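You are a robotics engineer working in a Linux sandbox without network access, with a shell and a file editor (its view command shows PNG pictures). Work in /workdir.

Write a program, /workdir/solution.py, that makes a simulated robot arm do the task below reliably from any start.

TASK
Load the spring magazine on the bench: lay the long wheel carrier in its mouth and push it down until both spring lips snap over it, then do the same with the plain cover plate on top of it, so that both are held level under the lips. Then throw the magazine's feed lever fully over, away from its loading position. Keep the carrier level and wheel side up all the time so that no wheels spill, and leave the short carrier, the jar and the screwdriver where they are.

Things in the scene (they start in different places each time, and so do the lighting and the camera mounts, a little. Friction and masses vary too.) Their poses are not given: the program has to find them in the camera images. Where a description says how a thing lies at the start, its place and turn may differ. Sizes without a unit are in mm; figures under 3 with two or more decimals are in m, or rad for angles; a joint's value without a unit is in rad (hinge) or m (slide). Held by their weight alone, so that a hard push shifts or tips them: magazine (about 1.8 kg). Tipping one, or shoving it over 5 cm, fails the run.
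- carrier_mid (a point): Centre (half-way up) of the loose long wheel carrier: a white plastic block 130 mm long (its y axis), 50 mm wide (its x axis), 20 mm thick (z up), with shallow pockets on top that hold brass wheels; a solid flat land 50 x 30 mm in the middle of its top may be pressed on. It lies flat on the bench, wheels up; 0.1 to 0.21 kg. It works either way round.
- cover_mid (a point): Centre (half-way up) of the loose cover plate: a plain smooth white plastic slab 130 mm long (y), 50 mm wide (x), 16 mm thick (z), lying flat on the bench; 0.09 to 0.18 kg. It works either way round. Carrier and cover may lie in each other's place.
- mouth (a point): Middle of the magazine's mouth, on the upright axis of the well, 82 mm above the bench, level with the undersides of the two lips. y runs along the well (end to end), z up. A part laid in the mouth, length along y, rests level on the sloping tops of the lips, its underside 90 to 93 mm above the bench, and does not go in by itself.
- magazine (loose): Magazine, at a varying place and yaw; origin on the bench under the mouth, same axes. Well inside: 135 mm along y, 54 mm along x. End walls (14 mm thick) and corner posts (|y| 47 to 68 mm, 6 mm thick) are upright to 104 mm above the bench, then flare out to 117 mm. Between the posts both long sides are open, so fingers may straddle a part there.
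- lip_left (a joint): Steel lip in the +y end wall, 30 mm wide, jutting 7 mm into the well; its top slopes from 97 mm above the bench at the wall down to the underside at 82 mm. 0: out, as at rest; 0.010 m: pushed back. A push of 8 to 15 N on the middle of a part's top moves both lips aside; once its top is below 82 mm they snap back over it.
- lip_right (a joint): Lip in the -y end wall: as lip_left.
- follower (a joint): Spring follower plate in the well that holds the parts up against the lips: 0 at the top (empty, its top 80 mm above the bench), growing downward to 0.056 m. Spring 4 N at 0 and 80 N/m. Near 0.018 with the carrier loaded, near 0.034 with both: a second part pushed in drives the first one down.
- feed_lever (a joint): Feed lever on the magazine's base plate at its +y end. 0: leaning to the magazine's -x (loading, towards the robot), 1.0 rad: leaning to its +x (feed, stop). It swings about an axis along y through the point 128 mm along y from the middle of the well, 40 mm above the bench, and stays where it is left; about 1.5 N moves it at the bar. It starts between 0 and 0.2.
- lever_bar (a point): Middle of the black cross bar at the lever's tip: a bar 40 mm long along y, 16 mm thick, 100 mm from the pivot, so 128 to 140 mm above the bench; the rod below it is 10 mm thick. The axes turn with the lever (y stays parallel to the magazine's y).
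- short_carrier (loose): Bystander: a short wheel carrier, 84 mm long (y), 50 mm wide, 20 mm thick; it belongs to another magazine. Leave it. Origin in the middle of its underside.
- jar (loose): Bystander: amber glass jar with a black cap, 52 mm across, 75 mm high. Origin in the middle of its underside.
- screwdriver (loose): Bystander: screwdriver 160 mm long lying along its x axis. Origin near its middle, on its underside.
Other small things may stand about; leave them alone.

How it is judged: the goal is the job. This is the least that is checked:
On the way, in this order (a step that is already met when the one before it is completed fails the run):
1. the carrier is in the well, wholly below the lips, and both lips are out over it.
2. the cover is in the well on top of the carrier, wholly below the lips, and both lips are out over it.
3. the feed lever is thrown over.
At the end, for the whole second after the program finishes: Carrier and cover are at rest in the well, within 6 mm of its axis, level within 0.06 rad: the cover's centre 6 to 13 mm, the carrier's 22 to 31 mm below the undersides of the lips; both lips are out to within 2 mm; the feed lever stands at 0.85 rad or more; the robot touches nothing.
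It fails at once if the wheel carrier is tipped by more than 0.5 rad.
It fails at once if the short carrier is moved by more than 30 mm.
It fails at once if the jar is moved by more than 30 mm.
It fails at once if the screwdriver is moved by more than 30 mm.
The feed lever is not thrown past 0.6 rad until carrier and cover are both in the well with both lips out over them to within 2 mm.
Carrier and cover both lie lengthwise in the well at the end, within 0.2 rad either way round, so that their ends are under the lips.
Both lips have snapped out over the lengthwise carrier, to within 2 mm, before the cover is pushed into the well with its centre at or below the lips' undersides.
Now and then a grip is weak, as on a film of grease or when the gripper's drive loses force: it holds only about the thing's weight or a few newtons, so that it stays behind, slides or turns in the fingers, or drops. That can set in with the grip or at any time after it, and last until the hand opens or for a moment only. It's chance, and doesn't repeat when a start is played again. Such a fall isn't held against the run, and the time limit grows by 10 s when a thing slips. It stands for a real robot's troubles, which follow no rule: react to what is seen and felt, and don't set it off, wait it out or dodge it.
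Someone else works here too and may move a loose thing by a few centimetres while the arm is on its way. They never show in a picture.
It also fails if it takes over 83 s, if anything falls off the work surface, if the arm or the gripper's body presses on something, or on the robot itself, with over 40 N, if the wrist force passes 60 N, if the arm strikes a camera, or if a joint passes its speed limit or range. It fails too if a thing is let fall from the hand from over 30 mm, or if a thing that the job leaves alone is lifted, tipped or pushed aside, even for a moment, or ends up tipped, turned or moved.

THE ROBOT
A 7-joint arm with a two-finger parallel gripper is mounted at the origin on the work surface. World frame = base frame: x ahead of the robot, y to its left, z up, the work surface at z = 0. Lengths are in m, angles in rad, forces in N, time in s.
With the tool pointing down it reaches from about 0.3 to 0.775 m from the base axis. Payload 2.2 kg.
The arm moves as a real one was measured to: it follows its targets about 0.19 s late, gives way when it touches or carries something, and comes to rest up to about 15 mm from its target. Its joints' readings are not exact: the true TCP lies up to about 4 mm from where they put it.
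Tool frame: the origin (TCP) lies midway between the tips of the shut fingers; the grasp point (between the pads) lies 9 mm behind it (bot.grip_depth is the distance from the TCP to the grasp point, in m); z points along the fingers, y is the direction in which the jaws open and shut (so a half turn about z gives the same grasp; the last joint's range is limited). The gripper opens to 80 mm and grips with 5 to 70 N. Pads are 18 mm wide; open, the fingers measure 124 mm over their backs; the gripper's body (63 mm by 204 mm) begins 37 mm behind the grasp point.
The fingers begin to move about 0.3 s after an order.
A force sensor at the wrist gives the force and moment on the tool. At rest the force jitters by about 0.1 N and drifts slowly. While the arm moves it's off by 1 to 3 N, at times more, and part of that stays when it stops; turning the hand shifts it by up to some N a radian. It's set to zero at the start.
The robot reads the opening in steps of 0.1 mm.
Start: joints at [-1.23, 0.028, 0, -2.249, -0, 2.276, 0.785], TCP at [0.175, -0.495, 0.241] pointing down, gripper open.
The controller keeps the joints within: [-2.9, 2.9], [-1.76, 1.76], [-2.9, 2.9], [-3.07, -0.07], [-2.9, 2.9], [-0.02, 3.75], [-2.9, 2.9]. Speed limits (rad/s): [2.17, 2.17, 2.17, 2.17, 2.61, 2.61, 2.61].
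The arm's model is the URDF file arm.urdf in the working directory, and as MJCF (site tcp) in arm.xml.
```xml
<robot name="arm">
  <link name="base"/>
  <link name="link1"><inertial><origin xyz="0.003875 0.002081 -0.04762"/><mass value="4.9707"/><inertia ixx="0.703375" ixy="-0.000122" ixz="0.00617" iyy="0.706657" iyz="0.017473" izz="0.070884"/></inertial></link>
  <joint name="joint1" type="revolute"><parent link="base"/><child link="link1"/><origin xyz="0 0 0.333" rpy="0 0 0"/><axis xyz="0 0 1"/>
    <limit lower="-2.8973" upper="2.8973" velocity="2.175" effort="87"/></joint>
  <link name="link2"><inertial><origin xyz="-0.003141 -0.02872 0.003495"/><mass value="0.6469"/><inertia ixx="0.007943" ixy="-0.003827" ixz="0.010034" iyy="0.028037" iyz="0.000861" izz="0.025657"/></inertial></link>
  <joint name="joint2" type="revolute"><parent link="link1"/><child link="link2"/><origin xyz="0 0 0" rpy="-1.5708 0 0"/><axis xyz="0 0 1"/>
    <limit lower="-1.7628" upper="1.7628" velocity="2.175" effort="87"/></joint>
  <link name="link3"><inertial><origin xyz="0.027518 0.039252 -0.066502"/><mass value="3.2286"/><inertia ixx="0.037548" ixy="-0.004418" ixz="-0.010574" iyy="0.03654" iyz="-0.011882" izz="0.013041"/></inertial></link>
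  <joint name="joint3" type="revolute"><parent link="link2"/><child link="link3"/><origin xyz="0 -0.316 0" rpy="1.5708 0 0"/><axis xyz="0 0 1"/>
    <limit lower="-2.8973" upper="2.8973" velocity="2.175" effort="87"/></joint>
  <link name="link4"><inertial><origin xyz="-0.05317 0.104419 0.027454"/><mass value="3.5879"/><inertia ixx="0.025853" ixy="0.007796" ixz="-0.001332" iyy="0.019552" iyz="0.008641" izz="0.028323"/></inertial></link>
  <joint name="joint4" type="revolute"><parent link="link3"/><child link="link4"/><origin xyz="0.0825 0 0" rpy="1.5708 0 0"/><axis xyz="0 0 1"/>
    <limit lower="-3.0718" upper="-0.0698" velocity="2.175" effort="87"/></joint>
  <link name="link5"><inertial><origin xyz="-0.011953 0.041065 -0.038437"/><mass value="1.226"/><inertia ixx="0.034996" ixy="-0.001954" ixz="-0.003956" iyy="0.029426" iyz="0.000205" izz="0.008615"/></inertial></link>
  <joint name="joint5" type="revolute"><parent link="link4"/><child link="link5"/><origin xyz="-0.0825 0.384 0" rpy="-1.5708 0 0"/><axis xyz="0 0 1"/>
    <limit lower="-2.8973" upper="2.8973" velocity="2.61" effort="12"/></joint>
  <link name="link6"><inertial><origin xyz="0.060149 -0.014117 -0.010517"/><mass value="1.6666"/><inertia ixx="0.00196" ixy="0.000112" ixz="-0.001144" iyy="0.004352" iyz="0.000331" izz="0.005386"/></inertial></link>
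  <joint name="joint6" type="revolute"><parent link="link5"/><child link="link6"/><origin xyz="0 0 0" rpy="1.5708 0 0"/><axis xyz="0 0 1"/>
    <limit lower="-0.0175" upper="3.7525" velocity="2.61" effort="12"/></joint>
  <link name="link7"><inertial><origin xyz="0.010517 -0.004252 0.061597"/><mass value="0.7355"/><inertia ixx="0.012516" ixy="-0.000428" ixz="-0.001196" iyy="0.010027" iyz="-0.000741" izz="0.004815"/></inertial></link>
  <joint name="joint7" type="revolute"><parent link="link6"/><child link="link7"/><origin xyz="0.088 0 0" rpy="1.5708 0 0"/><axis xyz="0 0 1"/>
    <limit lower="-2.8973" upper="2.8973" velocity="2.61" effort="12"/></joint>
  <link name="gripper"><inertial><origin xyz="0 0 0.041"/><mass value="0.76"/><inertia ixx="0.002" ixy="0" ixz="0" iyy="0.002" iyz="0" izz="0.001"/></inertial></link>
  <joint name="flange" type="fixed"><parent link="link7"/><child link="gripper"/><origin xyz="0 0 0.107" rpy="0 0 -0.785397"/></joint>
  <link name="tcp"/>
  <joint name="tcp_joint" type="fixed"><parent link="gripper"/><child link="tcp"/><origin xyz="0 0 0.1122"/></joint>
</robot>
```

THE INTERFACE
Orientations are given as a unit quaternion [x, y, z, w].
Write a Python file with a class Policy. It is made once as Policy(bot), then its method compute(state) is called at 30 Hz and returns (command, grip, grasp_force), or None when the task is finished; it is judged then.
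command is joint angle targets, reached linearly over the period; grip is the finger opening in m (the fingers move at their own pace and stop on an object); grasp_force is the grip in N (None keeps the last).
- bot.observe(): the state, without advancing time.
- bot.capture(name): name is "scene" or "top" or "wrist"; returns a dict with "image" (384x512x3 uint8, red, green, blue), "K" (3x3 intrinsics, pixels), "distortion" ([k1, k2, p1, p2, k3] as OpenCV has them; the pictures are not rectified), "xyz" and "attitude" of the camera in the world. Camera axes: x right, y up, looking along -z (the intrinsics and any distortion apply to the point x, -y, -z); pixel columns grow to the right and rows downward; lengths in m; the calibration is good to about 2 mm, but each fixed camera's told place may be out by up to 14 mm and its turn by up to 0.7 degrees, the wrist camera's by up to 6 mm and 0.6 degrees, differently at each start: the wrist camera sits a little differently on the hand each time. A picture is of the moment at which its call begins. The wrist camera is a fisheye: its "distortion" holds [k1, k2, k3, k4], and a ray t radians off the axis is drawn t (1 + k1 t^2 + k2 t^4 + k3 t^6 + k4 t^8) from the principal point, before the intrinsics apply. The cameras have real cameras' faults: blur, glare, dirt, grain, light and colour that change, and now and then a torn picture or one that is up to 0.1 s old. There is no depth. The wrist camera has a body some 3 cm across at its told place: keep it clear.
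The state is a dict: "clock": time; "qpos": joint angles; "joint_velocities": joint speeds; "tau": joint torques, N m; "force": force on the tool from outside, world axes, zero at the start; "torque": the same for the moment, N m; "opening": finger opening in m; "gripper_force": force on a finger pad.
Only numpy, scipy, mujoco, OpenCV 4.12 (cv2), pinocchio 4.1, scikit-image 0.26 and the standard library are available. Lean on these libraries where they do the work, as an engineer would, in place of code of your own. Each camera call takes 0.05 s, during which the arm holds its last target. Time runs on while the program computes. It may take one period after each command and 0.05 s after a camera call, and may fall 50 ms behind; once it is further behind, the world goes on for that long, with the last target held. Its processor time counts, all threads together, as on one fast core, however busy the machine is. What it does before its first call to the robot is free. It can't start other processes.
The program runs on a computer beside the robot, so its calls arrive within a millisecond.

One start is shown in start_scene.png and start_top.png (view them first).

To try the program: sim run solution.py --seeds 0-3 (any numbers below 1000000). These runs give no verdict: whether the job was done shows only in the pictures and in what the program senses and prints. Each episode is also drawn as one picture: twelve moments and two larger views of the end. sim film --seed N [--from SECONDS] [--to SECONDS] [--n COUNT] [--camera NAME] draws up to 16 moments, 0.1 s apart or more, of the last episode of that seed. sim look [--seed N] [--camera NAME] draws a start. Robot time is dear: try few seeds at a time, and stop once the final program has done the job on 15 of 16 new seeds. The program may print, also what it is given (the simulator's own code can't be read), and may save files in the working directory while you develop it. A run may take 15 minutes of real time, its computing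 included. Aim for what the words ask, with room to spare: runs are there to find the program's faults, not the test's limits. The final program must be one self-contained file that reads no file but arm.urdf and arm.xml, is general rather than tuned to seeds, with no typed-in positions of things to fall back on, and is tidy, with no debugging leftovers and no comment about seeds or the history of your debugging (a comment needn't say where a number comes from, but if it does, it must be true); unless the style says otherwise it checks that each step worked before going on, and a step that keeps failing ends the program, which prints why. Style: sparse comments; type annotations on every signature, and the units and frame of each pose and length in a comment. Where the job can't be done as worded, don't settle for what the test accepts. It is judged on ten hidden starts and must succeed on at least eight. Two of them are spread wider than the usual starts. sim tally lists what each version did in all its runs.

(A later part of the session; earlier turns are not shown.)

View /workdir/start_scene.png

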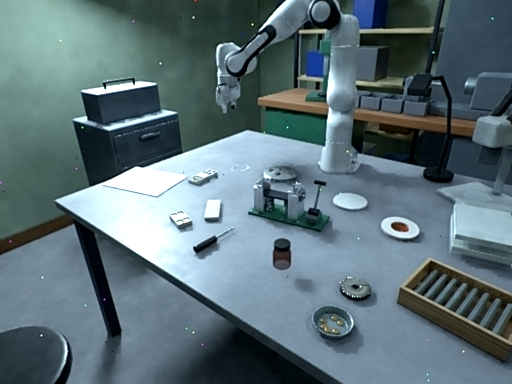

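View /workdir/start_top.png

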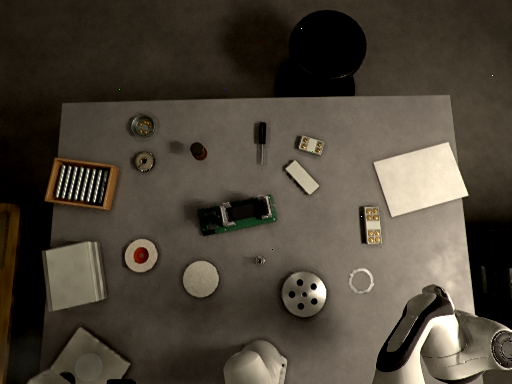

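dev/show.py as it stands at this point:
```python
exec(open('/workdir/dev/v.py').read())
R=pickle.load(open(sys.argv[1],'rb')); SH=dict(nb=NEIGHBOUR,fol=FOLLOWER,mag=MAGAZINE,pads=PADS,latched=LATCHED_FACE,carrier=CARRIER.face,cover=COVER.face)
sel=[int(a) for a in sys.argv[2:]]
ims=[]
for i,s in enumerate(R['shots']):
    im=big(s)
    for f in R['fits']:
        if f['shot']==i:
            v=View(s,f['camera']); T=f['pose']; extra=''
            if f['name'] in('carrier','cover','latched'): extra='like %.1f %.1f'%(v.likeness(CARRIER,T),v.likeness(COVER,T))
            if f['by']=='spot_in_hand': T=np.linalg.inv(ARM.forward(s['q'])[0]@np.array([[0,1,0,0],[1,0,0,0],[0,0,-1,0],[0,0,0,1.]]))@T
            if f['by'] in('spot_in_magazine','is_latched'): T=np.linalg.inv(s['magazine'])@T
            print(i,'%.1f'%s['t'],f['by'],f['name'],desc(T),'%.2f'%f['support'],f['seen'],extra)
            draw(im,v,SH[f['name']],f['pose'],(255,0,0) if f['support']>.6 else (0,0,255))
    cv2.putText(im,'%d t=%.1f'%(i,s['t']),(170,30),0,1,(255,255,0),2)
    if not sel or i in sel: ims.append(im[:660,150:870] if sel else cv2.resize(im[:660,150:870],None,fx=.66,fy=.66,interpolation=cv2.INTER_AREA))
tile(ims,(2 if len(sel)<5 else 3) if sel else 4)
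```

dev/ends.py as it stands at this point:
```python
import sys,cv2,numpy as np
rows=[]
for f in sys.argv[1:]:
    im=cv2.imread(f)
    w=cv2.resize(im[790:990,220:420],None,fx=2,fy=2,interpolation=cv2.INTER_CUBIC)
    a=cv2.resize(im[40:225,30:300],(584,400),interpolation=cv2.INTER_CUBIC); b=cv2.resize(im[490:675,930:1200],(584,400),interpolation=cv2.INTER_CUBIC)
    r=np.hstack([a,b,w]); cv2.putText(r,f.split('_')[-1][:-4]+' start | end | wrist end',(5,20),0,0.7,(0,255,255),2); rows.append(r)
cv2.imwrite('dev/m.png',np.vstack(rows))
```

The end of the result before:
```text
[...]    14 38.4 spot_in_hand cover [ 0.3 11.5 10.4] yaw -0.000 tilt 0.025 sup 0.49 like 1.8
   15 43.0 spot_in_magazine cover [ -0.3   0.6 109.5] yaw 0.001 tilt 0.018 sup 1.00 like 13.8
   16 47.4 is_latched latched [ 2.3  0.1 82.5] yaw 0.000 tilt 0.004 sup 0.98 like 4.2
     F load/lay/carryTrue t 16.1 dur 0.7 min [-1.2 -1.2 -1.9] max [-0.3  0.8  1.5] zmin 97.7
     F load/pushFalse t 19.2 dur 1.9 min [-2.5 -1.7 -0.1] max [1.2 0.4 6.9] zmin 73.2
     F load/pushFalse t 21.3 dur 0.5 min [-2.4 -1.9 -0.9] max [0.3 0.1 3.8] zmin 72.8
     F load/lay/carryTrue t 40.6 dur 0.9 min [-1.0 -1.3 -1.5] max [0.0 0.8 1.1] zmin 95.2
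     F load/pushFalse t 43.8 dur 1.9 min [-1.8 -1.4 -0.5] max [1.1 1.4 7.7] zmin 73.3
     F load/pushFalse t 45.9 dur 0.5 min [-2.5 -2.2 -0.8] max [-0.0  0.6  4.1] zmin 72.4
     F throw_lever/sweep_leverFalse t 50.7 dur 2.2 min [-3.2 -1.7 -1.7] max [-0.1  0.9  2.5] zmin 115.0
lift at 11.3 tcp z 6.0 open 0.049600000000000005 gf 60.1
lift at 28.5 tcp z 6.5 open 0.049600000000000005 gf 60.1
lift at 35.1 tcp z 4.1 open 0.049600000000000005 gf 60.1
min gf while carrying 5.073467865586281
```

```bash
cd /workdir && python3 - <<'EOF'
import pickle,sys,numpy as np
np.set_printoptions(precision=1,suppress=True,linewidth=200)
R=pickle.load(open('data/r_217265462.pkl','rb'))
for a,b in((27.2,29.2),(34.6,35.9)):
  for l in R['log']:
    if a<l['clock']<b: print('%.2f'%l['clock'],l['where'][-22:].ljust(22),l['tool'][:3,3]*1e3,l['stance'][:3]*1e3,'F',np.array(l['force']),'T',np.array(l['torque'])*100,'op %.1f gf %.1f'%(l['opening']*1e3,l['gripper_force']))
  print()
EOF
python3 dev/show.py data/r_217265462.pkl 9 10 11 13
```

View /workdir/dev/m.png

```text
27.23 load/pick/descend      [ 597.2 -365.4   46.5] [ 595.5 -365.1   42.4] F [-0.3 -0.2  0.3] T [-4.3  1.3  5.4] op 68.0 gf 0.0
27.26 load/pick/descend      [ 597.  -365.5   46. ] [ 595.5 -365.1   39.6] F [-0.1 -0.6  0.9] T [-6.6 -0.4  3.1] op 68.0 gf 0.0
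27.29 load/pick/descend      [ 596.6 -365.4   45.2] [ 595.5 -365.1   36.5] F [-0.6 -1.6  0.9] T [-6.5  1.4  2.9] op 68.0 gf 0.0
27.32 load/pick/descend      [ 596.1 -365.2   43.8] [ 595.5 -365.1   33. ] F [-0.8 -0.9  1.4] T [-6.7  1.9  5.1] op 68.0 gf 0.0
27.36 load/pick/descend      [ 595.4 -364.9   42. ] [ 595.5 -365.1   29.5] F [-0.3 -1.3  0.9] T [-3.9  3.9  5.9] op 68.0 gf 0.0
27.39 load/pick/descend      [ 594.8 -364.5   39.7] [ 595.5 -365.1   25.8] F [-0.4 -1.3  0.5] T [-3.3  5.   5.2] op 68.0 gf 0.0
27.43 load/pick/descend      [ 594.2 -364.1   36.9] [ 595.5 -365.1   22.2] F [-0.3  0.3  0.3] T [-0.9  4.7  4.1] op 68.0 gf 0.0
27.46 load/pick/descend      [ 593.8 -363.9   33.7] [ 595.5 -365.1   18.8] F [-0.7 -0.4  1.3] T [-4.   6.5  3.7] op 68.0 gf 0.0
27.49 load/pick/descend      [ 593.5 -363.7   30.3] [ 595.5 -365.1   15.6] F [-1.8 -0.5  0.7] T [-3.1  4.5  4.8] op 68.0 gf 0.0
27.52 load/pick/descend      [ 593.4 -363.6   26.6] [ 595.5 -365.1   12.8] F [-1.3 -0.9  0.3] T [-3.4  6.5  6.4] op 68.0 gf 0.0
27.56 load/pick/descend      [ 593.4 -363.6   23. ] [ 595.5 -365.1   10.4] F [-1.1 -1.4 -1.4] T [-4.   5.9  5.8] op 68.0 gf 0.0
27.59 load/pick/descend      [ 593.5 -363.7   19.4] [ 595.5 -365.1    8.5] F [-0.4  0.6 -0.3] T [-2.5  5.5  5.4] op 68.0 gf 0.0
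27.62 load/pick/descend      [ 593.6 -363.8   16.1] [ 595.5 -365.1    7.1] F [-1.1 -0.5 -0.7] T [-5.2  4.4  4.9] op 68.0 gf 0.0
27.66 load/pick/descend      [ 593.8 -363.9   13.1] [ 595.5 -365.1    6.1] F [-0.5 -0.1  0.5] T [-3.5  3.9  4.3] op 68.0 gf 0.0
27.69 load/pick/descend      [ 594.1 -364.    10.5] [ 595.5 -365.1    5.5] F [-0.2 -0.7 -0.5] T [-4.9  4.6  3.6] op 68.0 gf 0.0
27.73 load/pick/descend      [ 594.3 -364.2    8.5] [ 595.5 -365.1    5.3] F [-0.5 -0.8 -0.2] T [-5.2  3.3  4.8] op 68.0 gf 0.0
27.76 load/pick/descend      [ 594.6 -364.3    7.1] [ 595.5 -365.1    5.3] F [-0.6 -1.2 -0.9] T [-4.4  3.3  3.2] op 68.0 gf 0.0
27.79 load/pick/descend      [ 594.9 -364.5    6.3] [ 595.5 -365.1    5.3] F [-1.2 -1.  -0.7] T [-4.   3.3  4.2] op 68.0 gf 0.0
27.82 load/pick/descend      [ 595.1 -364.7    5.9] [ 595.5 -365.1    5.3] F [-0.9 -1.   0.1] T [-3.   3.9  4.2] op 68.0 gf 0.0
27.86 load/pick/descend      [ 595.3 -364.8    6. ] [ 595.5 -365.1    5.3] F [-0.8 -0.4 -0.2] T [-2.9  4.3  6. ] op 68.0 gf 0.0
27.89 load/pick/descend      [ 595.5 -364.9    6.2] [ 595.5 -365.1    5.3] F [-0.5 -0.6  0.2] T [-5.8  0.5  5.3] op 68.0 gf 0.0
27.93 load/pick/descend      [ 595.7 -365.     6.4] [ 595.5 -365.1    5.3] F [-0.5 -0.6  0.7] T [-5.6  4.3  3.8] op 68.0 gf 0.0
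27.96 load/pick/descend      [ 595.8 -365.1    6.5] [ 595.5 -365.1    5.3] F [-0.2 -0.8  0.2] T [-5.5  2.9  3.5] op 68.0 gf 0.0
27.99 load/pick/wait         [ 595.8 -365.1    6.5] [ 595.5 -365.1    5.3] F [-0.3 -0.6  0.2] T [-4.3  3.3  3. ] op 68.0 gf 0.0
28.02 load/pick/wait         [ 595.8 -365.1    6.5] [ 595.5 -365.1    5.3] F [-0.5 -0.7  0.1] T [-2.4  5.2  5. ] op 68.0 gf 0.0
28.06 load/pick/wait         [ 595.8 -365.1    6.5] [ 595.5 -365.1    5.3] F [-0.2 -0.8  0.2] T [-3.5  4.9  4. ] op 68.0 gf 0.0
28.09 load/pick/wait         [ 595.8 -365.1    6.5] [ 595.5 -365.1    5.3] F [-0.4 -0.7 -0. ] T [-5.1  5.5  5.8] op 68.0 gf 0.0
28.12 load/pick/wait         [ 595.8 -365.1    6.5] [ 595.5 -365.1    5.3] F [-0.3 -0.7 -0.1] T [-2.1  4.4  3.1] op 68.0 gf 0.0
28.16 load/pick/wait         [ 595.8 -365.1    6.5] [ 595.5 -365.1    5.3] F [-0.5 -0.6  0.2] T [-3.4  3.7  4.2] op 68.0 gf 0.0
28.19 load/pick/wait         [ 595.8 -365.1    6.5] [ 595.5 -365.1    5.3] F [-0.5 -0.8  0.2] T [-2.8  6.5  5.2] op 68.0 gf 0.0
28.23 load/pick/wait         [ 595.8 -365.1    6.5] [ 595.5 -365.1    5.3] F [-0.7 -0.8  0.1] T [-1.3  5.   2.8] op 68.0 gf 0.0
28.26 load/pick/wait         [ 595.8 -365.1    6.5] [ 595.5 -365.1    5.3] F [-0.4 -0.7  0.2] T [-2.5  6.1  3.2] op 68.0 gf 0.0
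28.29 load/pick/wait         [ 595.7 -365.1    6.5] [ 595.5 -365.1    5.3] F [-0.6 -0.7 -0. ] T [-2.7  7.4  4.6] op 68.0 gf 0.0
28.32 load/pick/wait         [ 595.7 -365.2    6.5] [ 595.5 -365.1    5.3] F [-0.6 -0.7  0.2] T [-7.1  3.4  4.8] op 66.8 gf 0.0
28.36 load/pick/wait         [ 595.7 -365.2    6.5] [ 595.5 -365.1    5.3] F [-0.6 -0.5  0. ] T [-2.1  4.1  4.6] op 64.6 gf 0.0
28.39 load/pick/wait         [ 595.7 -365.2    6.5] [ 595.5 -365.1    5.3] F [-0.4 -0.7  0.2] T [-2.2  5.4  5. ] op 61.9 gf 0.0
28.43 load/pick/wait         [ 595.6 -365.3    6.5] [ 595.5 -365.1    5.3] F [-0.5 -0.6  0.4] T [-6.2  5.8  6.1] op 58.8 gf 0.0
28.46 load/pick/wait         [ 595.6 -365.3    6.5] [ 595.5 -365.1    5.3] F [-0.5 -0.7  0.3] T [-4.   5.1  5. ] op 55.6 gf 0.0
28.49 load/pick              [ 595.6 -365.4    6.5] [ 595.5 -365.1    5.3] F [-0.5 -0.6  0.3] T [-3.1  5.5  4.3] op 52.3 gf 0.0
28.52 load/pick/carry        [ 595.6 -365.4    6.5] [ 595.5 -365.1    5.3] F [-0.9 -0.6  0.6] T [-6.9 13.3  6.6] op 49.6 gf 60.1
28.56 load/pick/carry        [ 595.6 -365.4    6.5] [ 595.5 -365.1    5.6] F [-0.4 -0.7  0.5] T [-1.7  3.5  5. ] op 49.5 gf 60.0
28.59 load/pick/carry        [ 595.6 -365.4    6.5] [ 595.5 -365.1    6.2] F [-0.4 -0.7  0.7] T [-2.9  3.7  4.7] op 49.5 gf 60.0
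28.62 load/pick/carry        [ 595.6 -365.4    6.5] [ 595.5 -365.1    7.4] F [-0.3 -0.6  0.4] T [-2.   3.5  5.4] op 49.5 gf 60.0
28.66 load/pick/carry        [ 595.6 -365.4    6.5] [ 595.5 -365.1    9.3] F [-0.3 -0.7  0.5] T [-2.4  1.7  4.3] op 49.5 gf 60.0
28.69 load/pick/carry        [ 595.6 -365.4    6.6] [ 595.5 -365.1   11.9] F [-0.5 -0.4 -1. ] T [-1.3  5.7  4.5] op 49.5 gf 60.0
28.73 load/pick/carry        [ 595.7 -365.5    6.8] [ 595.5 -365.1   15.3] F [-0.5 -0.4 -1.8] T [-2.9  7.9  3.8] op 49.7 gf 33.7
28.76 load/pick/carry        [ 595.9 -365.6    7.3] [ 595.5 -365.1   19.4] F [-0.8 -0.1 -1.8] T [-2.8  6.8  3.9] op 50.0 gf 10.7
28.79 load/pick/carry        [ 596.4 -365.9    8.5] [ 595.5 -365.1   24.4] F [-0.7 -0.4 -1.5] T [-4.2  9.1  5.7] op 50.0 gf 6.1
28.82 load/pick/carry        [ 597.  -366.3   10.6] [ 595.5 -365.1   30.1] F [-0.5 -0.4 -2.3] T [-2.4 10.9  5.6] op 50.0 gf 5.3
28.86 load/pick/carry        [ 597.6 -366.7   13.7] [ 595.5 -365.1   36.5] F [-1.2 -0.6 -2.4] T [-5.6  7.2  5.5] op 50.0 gf 5.1
28.89 load/pick/carry        [ 598.1 -367.1   17.7] [ 595.5 -365.1   43.6] F [-1.8 -1.5 -3.3] T [-7.3  5.1  4. ] op 49.7 gf 5.1
28.93 load/withdraw/move     [ 598.4 -367.4   22.8] [ 598.4 -367.4   22.8] F [ 0.1 -1.1 -2. ] T [-6.2  9.   5.8] op 43.9 gf 0.0
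28.96 load/withdraw/move     [ 598.8 -367.8   29. ] [ 598.4 -367.4   23.1] F [ 0.9 -1.3 -2.2] T [-4.   3.1  5.4] op 37.2 gf 0.0
28.99 load/withdraw/move     [ 599.1 -368.    36.1] [ 598.4 -367.4   23.8] F [ 0.7 -0.4 -1.8] T [-6.5  4.4  4.6] op 30.5 gf 0.0
29.02 load/withdraw/move     [ 599.2 -368.    42.8] [ 598.4 -367.4   25.1] F [-0.6 -0.6  4.5] T [ 5.8 18.   4.3] op 23.9 gf 0.0
29.06 load/withdraw/move     [ 600.  -368.5   47.7] [ 598.4 -367.4   27. ] F [-1.1 -0.7  4.5] T [-12.2 -13.7   4.8] op 17.2 gf 0.0
29.09 load/withdraw/move     [ 600.2 -368.6   49.5] [ 598.4 -367.4   29.7] F [-1.1 -0.5  3. ] T [-4.  -0.6  6.5] op 10.5 gf 0.0
29.12 load/withdraw/move     [ 600.1 -368.5   49.1] [ 598.4 -367.4   33.2] F [-1.8  0.1  0.6] T [ 2.8 13.5  5.4] op 5.2 gf 0.0
29.16 load/withdraw/move     [ 599.6 -368.2   47.7] [ 598.4 -367.4   37.5] F [-0.7 -0.1  0.6] T [-1.1  9.6  5.8] op 2.6 gf 0.0
29.19 load/withdraw/move     [ 599.1 -367.9   46.2] [ 598.4 -367.4   42.6] F [-1.   0.1 -0.8] T [-2.9 11.   5.3] op 1.2 gf 0.0

34.62 load/pick/wait         [ 600.3 -363.7    5.1] [ 599.7 -363.8    4.1] F [-0.6 -0.3  0.4] T [-4.6  4.3  4.6] op 68.0 gf 0.0
34.65 load/pick/wait         [ 600.2 -363.6    4.8] [ 599.7 -363.8    4.1] F [-0.3 -0.9 -0.2] T [-3.2  4.   4.2] op 68.0 gf 0.0
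34.68 load/pick/wait         [ 600.1 -363.6    4.6] [ 599.7 -363.8    4.1] F [-0.8 -0.6  0.2] T [-2.4  4.3  6.3] op 68.0 gf 0.0
34.72 load/pick/wait         [ 600.  -363.5    4.4] [ 599.7 -363.8    4.1] F [-1.  -0.6  0.2] T [-3.5  5.6  4.4] op 68.0 gf 0.0
34.75 load/pick/wait         [ 599.9 -363.5    4.3] [ 599.7 -363.8    4.1] F [-0.5 -0.7  0.1] T [-1.6  5.5  5.2] op 68.0 gf 0.0
34.78 load/pick/wait         [ 599.9 -363.4    4.2] [ 599.7 -363.8    4.1] F [-0.8 -0.7  0.2] T [-3.8  4.3  6.8] op 68.0 gf 0.0
34.82 load/pick/wait         [ 599.9 -363.4    4.1] [ 599.7 -363.8    4.1] F [-0.5 -0.7  0.2] T [-3.9  4.4  4.9] op 68.0 gf 0.0
34.85 load/pick/wait         [ 599.9 -363.4    4.1] [ 599.7 -363.8    4.1] F [-0.4 -0.8  0.3] T [-4.8  3.3  5.4] op 68.0 gf 0.0
34.88 load/pick/wait         [ 599.9 -363.4    4.1] [ 599.7 -363.8    4.1] F [-0.4 -0.8  0.2] T [-3.1  3.5  4. ] op 66.8 gf 0.0
34.92 load/pick/wait         [ 599.9 -363.4    4.1] [ 599.7 -363.8    4.1] F [-0.7 -0.8  0.2] T [-3.2  3.6  4.4] op 64.6 gf 0.0
34.95 load/pick/wait         [ 599.9 -363.4    4.1] [ 599.7 -363.8    4.1] F [-0.6 -0.8  0.1] T [-4.2  3.3  5.2] op 61.9 gf 0.0
34.98 load/pick/wait         [ 599.9 -363.4    4.1] [ 599.7 -363.8    4.1] F [-0.5 -0.9  0.1] T [-2.1  5.   5.6] op 58.8 gf 0.0
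35.02 load/pick/wait         [ 599.9 -363.4    4.1] [ 599.7 -363.8    4.1] F [-0.5 -0.8  0.2] T [-3.8  3.3  3.6] op 55.6 gf 0.0
35.05 load/pick              [ 599.9 -363.4    4.1] [ 599.7 -363.8    4.1] F [-0.6 -0.8  0.2] T [-4.   3.   5.9] op 52.3 gf 0.0
35.08 load/pick/carry        [ 599.9 -363.4    4.1] [ 599.7 -363.8    4.1] F [-0.4 -0.9 -0.1] T [-7.   2.9  6.1] op 49.6 gf 60.1
35.12 load/pick/carry        [ 599.9 -363.4    4.1] [ 599.7 -363.8    4.4] F [-0.3 -0.9  0.1] T [-2.8  4.2  5. ] op 49.6 gf 60.0
35.15 load/pick/carry        [ 599.9 -363.4    4.1] [ 599.7 -363.8    5. ] F [-0.7 -0.7  0.3] T [-2.8  5.3  7.2] op 49.6 gf 60.0
35.18 load/pick/carry        [ 599.9 -363.4    4.1] [ 599.7 -363.8    6.2] F [-0.5 -0.7  0.2] T [-4.2  6.   6.4] op 49.6 gf 60.0
35.22 load/pick/carry        [ 599.9 -363.4    4.1] [ 599.7 -363.8    8.1] F [-0.6 -0.8  0.1] T [-5.   5.4  5. ] op 49.6 gf 60.0
35.25 load/pick/carry        [ 599.9 -363.5    4.2] [ 599.7 -363.8   10.7] F [-0.6 -0.7 -1.2] T [-1.4  7.9  5.6] op 49.6 gf 60.0
35.28 load/pick/carry        [ 600.  -363.5    4.5] [ 599.7 -363.8   14.1] F [-1.  -0.6 -2. ] T [-2.1  6.4  5.8] op 49.6 gf 60.0
35.32 load/pick/carry        [ 600.2 -363.7    5.1] [ 599.7 -363.8   18.3] F [-1.1 -0.5 -2.1] T [-1.9  7.3  5.2] op 49.6 gf 60.0
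35.35 load/pick/carry        [ 600.7 -363.9    6.4] [ 599.7 -363.8   23.3] F [-1.  -1.  -1.8] T [-3.1  6.3  4. ] op 49.6 gf 60.0
35.38 load/pick/carry        [ 601.2 -364.3    8.6] [ 599.7 -363.8   29.1] F [-0.4 -0.4 -2. ] T [-3.7  6.9  6. ] op 49.6 gf 60.0
35.42 load/pick/carry        [ 601.9 -364.7   11.6] [ 599.7 -363.8   35.5] F [-0.3 -0.9 -1.5] T [-4.1  3.7  5.4] op 49.6 gf 60.0
35.45 load/pick/carry        [ 602.5 -365.1   15.6] [ 599.7 -363.8   42.7] F [ 0.8  0.3 -1.4] T [-5.7  5.   2.7] op 49.6 gf 60.0
35.48 load/pick/carry        [ 602.9 -365.4   20.6] [ 599.7 -363.8   50.3] F [-0.3  0.2 -2.9] T [-6.3  2.9  2.8] op 49.6 gf 60.0
35.52 load/pick/carry        [ 603.1 -365.6   26.6] [ 599.7 -363.8   58.5] F [-1.  -0.3 -4.9] T [-3.8  4.3  4.5] op 49.6 gf 60.0
35.55 load/pick/carry        [ 603.2 -365.8   33.5] [ 599.7 -363.8   66.9] F [-0.1 -0.6 -3.8] T [-7.1  3.   3.3] op 49.6 gf 60.0
35.58 load/pick/carry        [ 603.2 -365.8   41.3] [ 599.7 -363.8   75.7] F [ 0.2 -0.4 -3.9] T [-6.6  2.8  4.1] op 49.6 gf 60.0
35.62 load/pick/carry        [ 603.1 -365.8   49.8] [ 599.7 -363.8   84.5] F [-2.1  0.8 -1.7] T [-5.3  2.6  5.4] op 49.6 gf 60.0
35.65 load/pick/carry        [ 603.  -365.7   58.9] [ 599.7 -363.8   93.4] F [-0.2  0.8 -1.9] T [-5.4  6.2  4.5] op 49.6 gf 60.0
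35.68 load/pick/carry        [ 602.8 -365.6   68.4] [ 599.7 -363.8  102.1] F [-0.9 -0.8 -2.2] T [-4.2  3.8  6.9] op 49.6 gf 60.0
35.72 load/pick/carry        [ 602.6 -365.5   78. ] [ 599.7 -363.8  110.6] F [-0.8 -1.1 -1. ] T [-5.1  4.8  5.3] op 49.6 gf 60.0
35.75 load/pick/carry        [ 602.4 -365.4   87.7] [ 599.7 -363.8  118.7] F [ 0.3 -1.7 -0.1] T [-3.3  5.3  3.2] op 49.6 gf 60.0
35.78 load/pick/carry        [ 602.2 -365.2   97.1] [ 599.7 -363.8  126.4] F [ 0.  -1.8 -0.3] T [-3.5  3.2  3.1] op 49.6 gf 60.0
35.82 load/pick/carry        [ 601.9 -365.1  106.1] [ 599.7 -363.8  133.5] F [-0.  -2.2  1.2] T [-4.3  4.7  2.5] op 49.6 gf 60.0
35.85 load/pick/carry        [ 601.6 -364.9  114.6] [ 599.7 -363.8  140. ] F [ 1.3 -2.3 -0.4] T [-2.6  7.9  5.9] op 49.6 gf 60.0
35.88 load/pick/carry        [ 601.4 -364.7  122.4] [ 599.7 -363.8  145.7] F [ 0.8 -1.1  1. ] T [-4.6  4.1  4.7] op 49.6 gf 60.0

0 0.1 spot_magazine mag [559.7 125.6   0. ] yaw 0.053 tilt 0.000 0.93 [75 55 31 31] 
2 2.6 <genexpr> pads [ 1.75 -1.18  0.16] yaw -1.566 tilt 0.000 1.00 [ 9  9  7 19  9  9  7 19] 
2 2.6 <genexpr> pads [ 1.75 -1.18  0.14] yaw -1.566 tilt 0.000 1.00 [ 9  9  7 19  9  9  7 19] 
2 2.6 <genexpr> pads [ 1.78 -1.17  0.13] yaw -1.567 tilt 0.000 0.99 [ 9  9  7 19  9  9  6 19] 
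2 2.6 spot_part carrier [ 511.99 -178.51   20.  ] yaw 1.516 tilt 0.000 0.98 [43 43 16 16 15 15 14 11 14 15 14 13  3  3  3  3  3  3  3  3  3  3  3  3  3  3  3  3  3  3  3  3  3  3  3  3  3  3  3  3  3  3  3  3] like 3.8 0.4
2 2.6 spot_part cover [ 598.13 -371.87   16.  ] yaw 0.419 tilt 0.000 1.00 [63 63 23 23] like -0.0 22.7
3 5.7 track_magazine mag [565.49 125.96  -0.  ] yaw 0.070 tilt 0.000 0.25 [ 1  0  0 28] 
3 5.7 track_magazine mag [551.83 125.06   0.01] yaw 0.064 tilt 0.000 0.94 [55 23  0 28] 
3 5.7 survey_bench fol [550.54 124.98   0.01] yaw 0.064 tilt 0.000 1.00 [42 42] 
4 8.1 track_part carrier [ 510.54 -173.37   23.05] yaw 1.521 tilt 0.000 0.94 [43 43 16 16 13 13 14 10 15 11 14  6  3  3  3  3  3  3  3  3  3  3  3  2  3  3  3  3  3  3  3  3  3  3  3  3  3  3  3  3  3  3  3  3] like 5.8 0.3
5 9.4 track_part carrier [ 510.62 -172.29   21.88] yaw 1.524 tilt 0.000 0.93 [41 40  0 16 15  9  0 11 15 13 14 13  0  3  3  1  3  1  3  3  3  3  2  3  3  3  3  3  3  3  3  3  3  3  1  3  3  3  0  3  3  3  3  3] like 5.1 0.2
6 14.7 spot_in_hand carrier [ 0.1  -0.05 15.84] yaw 0.000 tilt 0.008 0.70 [14  0  0 13  0  0  0  0  3 12 12 14  0  0  0  0  0  0  0  0  3  0  1  3  3  3  3  0  0  0  0  0  0  0  0  0  2  0  3  3  3  3  0  3] like 0.2 0.4
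6 14.7 track_magazine mag [552.05 125.15   0.06] yaw 0.067 tilt 0.000 0.90 [20 23  0 26] 
7 18.4 track_magazine mag [551.54 125.07   0.  ] yaw 0.063 tilt 0.000 0.93 [61 24  0 26] 
7 18.4 spot_in_magazine carrier [  1.18   0.27 113.54] yaw 0.000 tilt 0.012 0.93 [43 43 16 16 11 15 14 13  9 14 14 14  3  3  3  3  3  2  3  3  2  3  3  3  2  3  3  3  3  3  3  0  3  0  3  3  0  3  3  3  3  3  3  3] like 5.7 0.2
8 22.8 track_magazine mag [551.57 125.21   0.01] yaw 0.063 tilt 0.000 0.93 [61 24  0 26] 
8 22.8 is_latched latched [ 2.04  0.14 86.41] yaw 0.002 tilt 0.006 0.97 [54 51] like 5.1 0.3
9 25.2 track_part cover [ 600.51 -376.15   16.25] yaw 0.423 tilt 0.000 0.76 [60 59 11  0] like 0.0 3.8
9 25.2 spot_neighbours nb [ 532.17 -493.85   16.25] yaw 1.825 tilt 0.000 0.86 [ 0 28  0 16] 
9 25.2 spot_neighbours nb [ 547.27 -431.46   16.25] yaw 1.844 tilt 0.000 0.43 [27  0 10  1] 
9 25.2 spot_neighbours nb [ 557.54 -411.31   16.25] yaw 0.395 tilt 0.000 0.42 [ 0 26 11  0] 
10 26.5 track_part cover [ 600.56 -375.91   16.1 ] yaw 0.425 tilt 0.000 0.80 [59 59  0  0] like -0.5 3.2
10 26.5 spot_part cover [ 595.63 -364.98   16.  ] yaw 0.423 tilt 0.000 0.87 [63 63  0 23] like -0.6 10.5
10 26.5 spot_part cover [ 585.01 -341.44   16.  ] yaw 0.422 tilt 0.000 0.65 [51 50  0 10] like -0.9 1.8
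10 26.5 track_part cover [ 595.52 -365.09   17.28] yaw 0.423 tilt 0.000 0.98 [59 63 23 23] like -0.6 10.3
11 30.8 spot_part cover [ 600.26 -365.96   16.  ] yaw 0.431 tilt 0.000 1.00 [63 63 23 23] like 0.1 31.5
12 31.9 track_part cover [ 600.18 -365.28   17.91] yaw 0.431 tilt 0.000 1.00 [63 63 23 23] like 0.0 26.1
12 31.9 spot_neighbours nb [ 532.68 -492.62   17.91] yaw 1.827 tilt 0.000 0.91 [ 0 26  0 16] 
12 31.9 spot_neighbours nb [ 552.5  -429.06   17.91] yaw 1.838 tilt 0.000 0.39 [27  0  7  0] 
13 33.2 track_part cover [ 599.74 -363.83   16.07] yaw 0.432 tilt 0.000 0.98 [61 62  0 22] like -0.5 14.9
14 38.4 spot_in_hand cover [0.59 2.45 4.83] yaw 0.000 tilt 0.257 0.44 [20  2  0 10] like -0.1 2.8
14 38.4 spot_in_hand cover [ 0.55 11.43  8.04] yaw 0.000 tilt 0.184 0.45 [18  3  0 14] like -0.1 1.9
14 38.4 spot_in_hand cover [ 0.34 11.49 10.36] yaw -0.000 tilt 0.025 0.49 [20  2  0 16] like -0.0 1.8
14 38.4 spot_in_hand cover [ 2.83 10.61 22.28] yaw 0.000 tilt 0.264 0.41 [17  1  0 10] like -0.3 1.1
14 38.4 track_magazine mag [551.74 125.28   0.02] yaw 0.065 tilt 0.000 0.90 [20 23  0 26] 
15 43.0 track_magazine mag [551.45 125.07  -0.02] yaw 0.063 tilt 0.000 0.93 [61 24  0 26] 
15 43.0 spot_in_magazine cover [ -0.3    0.61 109.53] yaw 0.001 tilt 0.018 1.00 [63 63 23 23] like -0.1 13.8
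16 47.4 track_magazine mag [551.5  125.2   -0.02] yaw 0.063 tilt 0.000 0.93 [61 23  0 26] 
16 47.4 is_latched latched [ 2.32  0.13 82.5 ] yaw 0.000 tilt 0.004 0.98 [54 52] like -0.1 4.2
17 48.3 track_magazine mag [552.16 125.38  -0.04] yaw 0.064 tilt 0.000 0.95 [46 29  0 31] 
18 55.1 track_magazine mag [552.13 125.57   0.03] yaw 0.063 tilt 0.000 0.96 [51 25  0 31]
```

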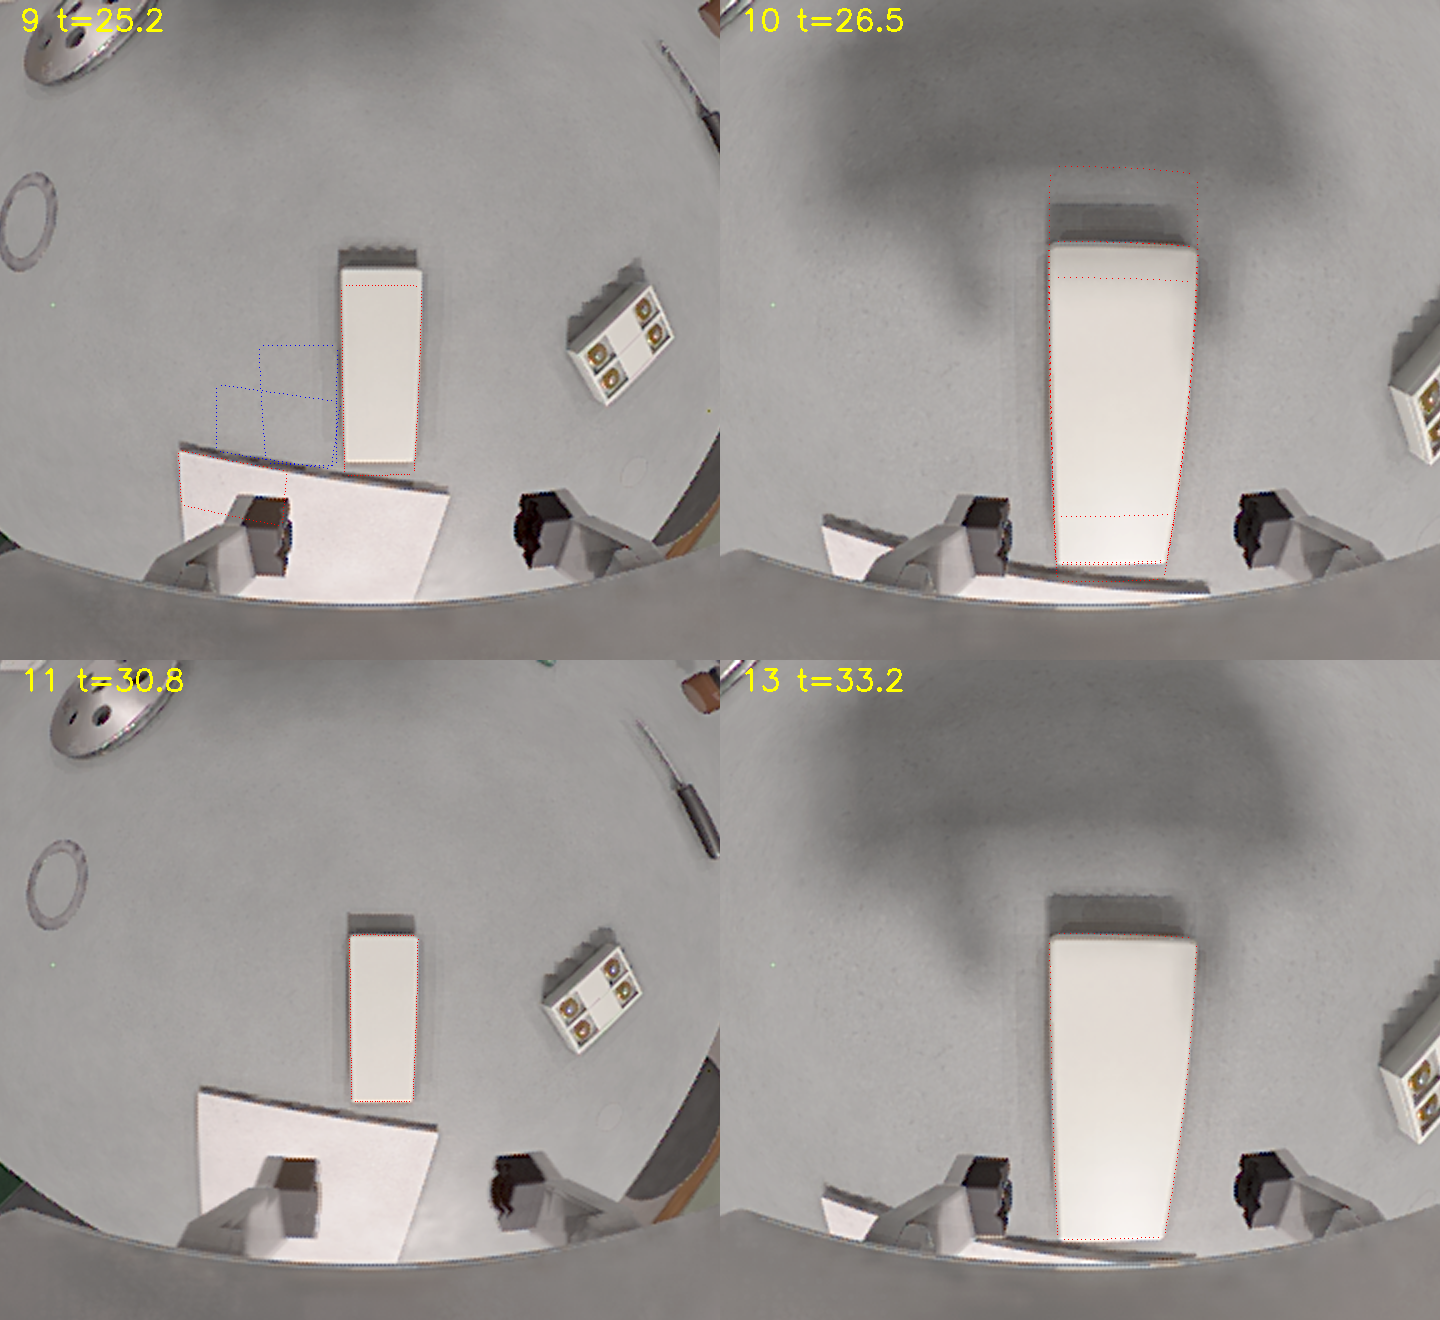

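```bash
cd /workdir && sim run solution.py --seeds 312-315 && python3 dev/ends.py pics/film_*_31[2-5].png; sim tally | tail -3
```

View /workdir/dev/m.png

```text
seed 312: ran (56.48 s, 1.88 s of it while the program computed)
  peaks (forces smoothed over 0.04 s; joint_speed as a share of its limit): {'wrist_N': 7.55, 'joint_speed': 0.48}; upsets: ['carrier was moved 31 mm at 7.2 s']
  printed:
     24.4 s  the carrier is under the lips
     30.2 s  the cover slipped out of the fingers
     47.4 s  the cover is under the lips
     55.1 s  done
seed 313: ran (47.89 s, 1.39 s of it while the program computed)
  peaks (forces smoothed over 0.04 s; joint_speed as a share of its limit): {'wrist_N': 6.18, 'joint_speed': 0.66}; upsets: ['carrier was moved 16 mm at 6.4 s']
  printed:
     23.0 s  the carrier is under the lips
     38.9 s  the cover is under the lips
     46.5 s  done
seed 314: ran (49.67 s, 2.02 s of it while the program computed)
  peaks (forces smoothed over 0.04 s; joint_speed as a share of its limit): {'wrist_N': 7.51, 'joint_speed': 0.72}; upsets: ['carrier was moved 18 mm at 6.4 s']
  printed:
     23.7 s  the carrier is under the lips
     40.6 s  the cover is under the lips
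     48.3 s  done
seed 315: ran (49.28 s, 1.84 s of it while the program computed)
  peaks (forces smoothed over 0.04 s; joint_speed as a share of its limit): {'wrist_N': 6.87, 'joint_speed': 0.57}
  printed:
     23.6 s  the carrier is under the lips
     40.3 s  the cover is under the lips
     47.9 s  done
seed 312 drawn, picture: /workdir/pics/film_37_312.png
seed 313 drawn, picture: /workdir/pics/film_37_313.png
seed 314 drawn, picture: /workdir/pics/film_37_314.png
seed 315 drawn, picture: /workdir/pics/film_37_315.png
4 run
version 9, dev/drop_d.py: 1 runs, on seeds 21; peak wrist force 7 N, highest fall 38 mm, largest shift of a thing to be left alone 0 mm
version 10, solution.py as it stands: 16 runs, on seeds 300-315; peak wrist force 9 N, highest fall 73 mm, largest shift of a thing to be left alone 0 mm
version 11, dev/trial.py: 1 runs, on seeds 310; peak wrist force 7 N, highest fall 0 mm, largest shift of a thing to be left alone 0 mm
```

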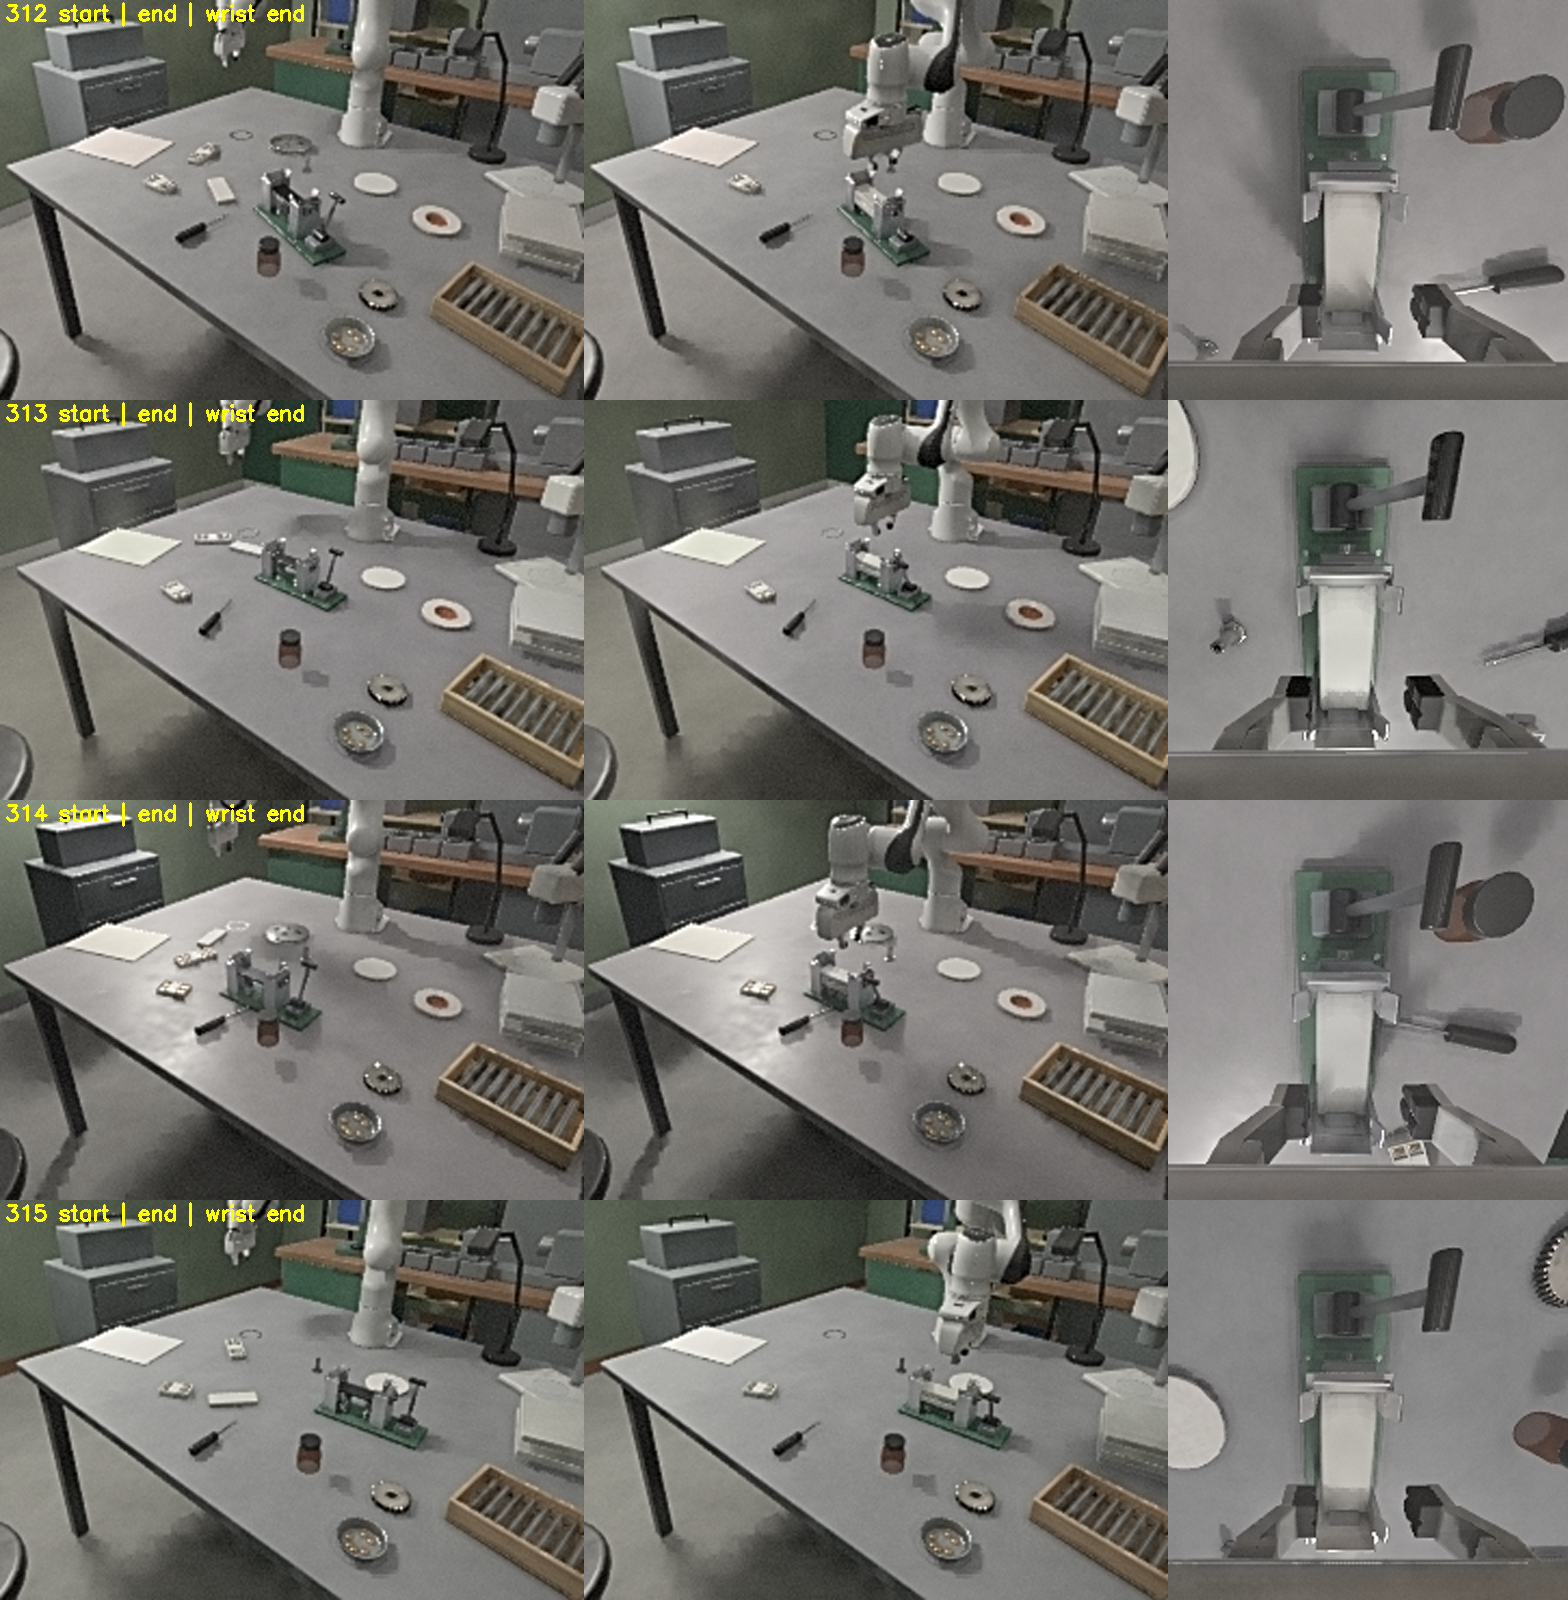

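```bash
cd /workdir && sim film --seed 312 --from 29.3 --to 30.6 --n 12 --camera wrist; cat dev/p1_core.py dev/p2_vision.py dev/p3_arm.py dev/p4_job.py | cmp - solution.py && echo same; grep -n -i -E 'seed|debug|open\(|pickle|TODO' solution.py; wc -l solution.py
```

View /workdir/pics/part_3_312.png

```text
picture: /workdir/pics/part_3_312.png
same
958 solution.py
```

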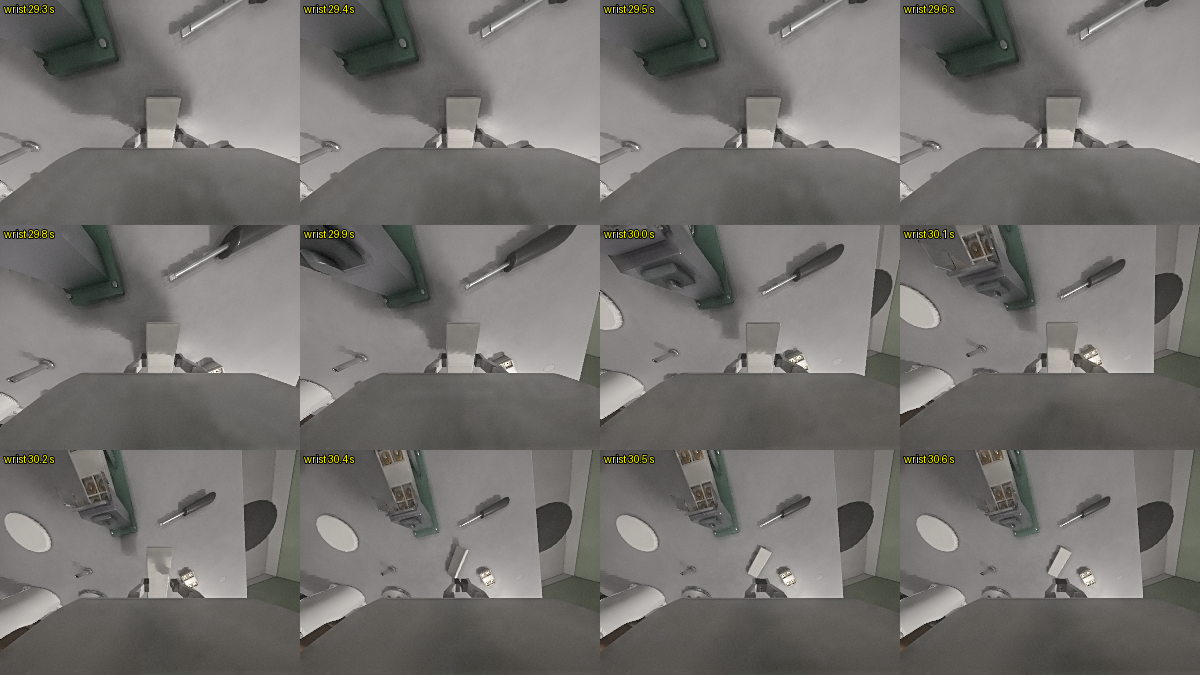

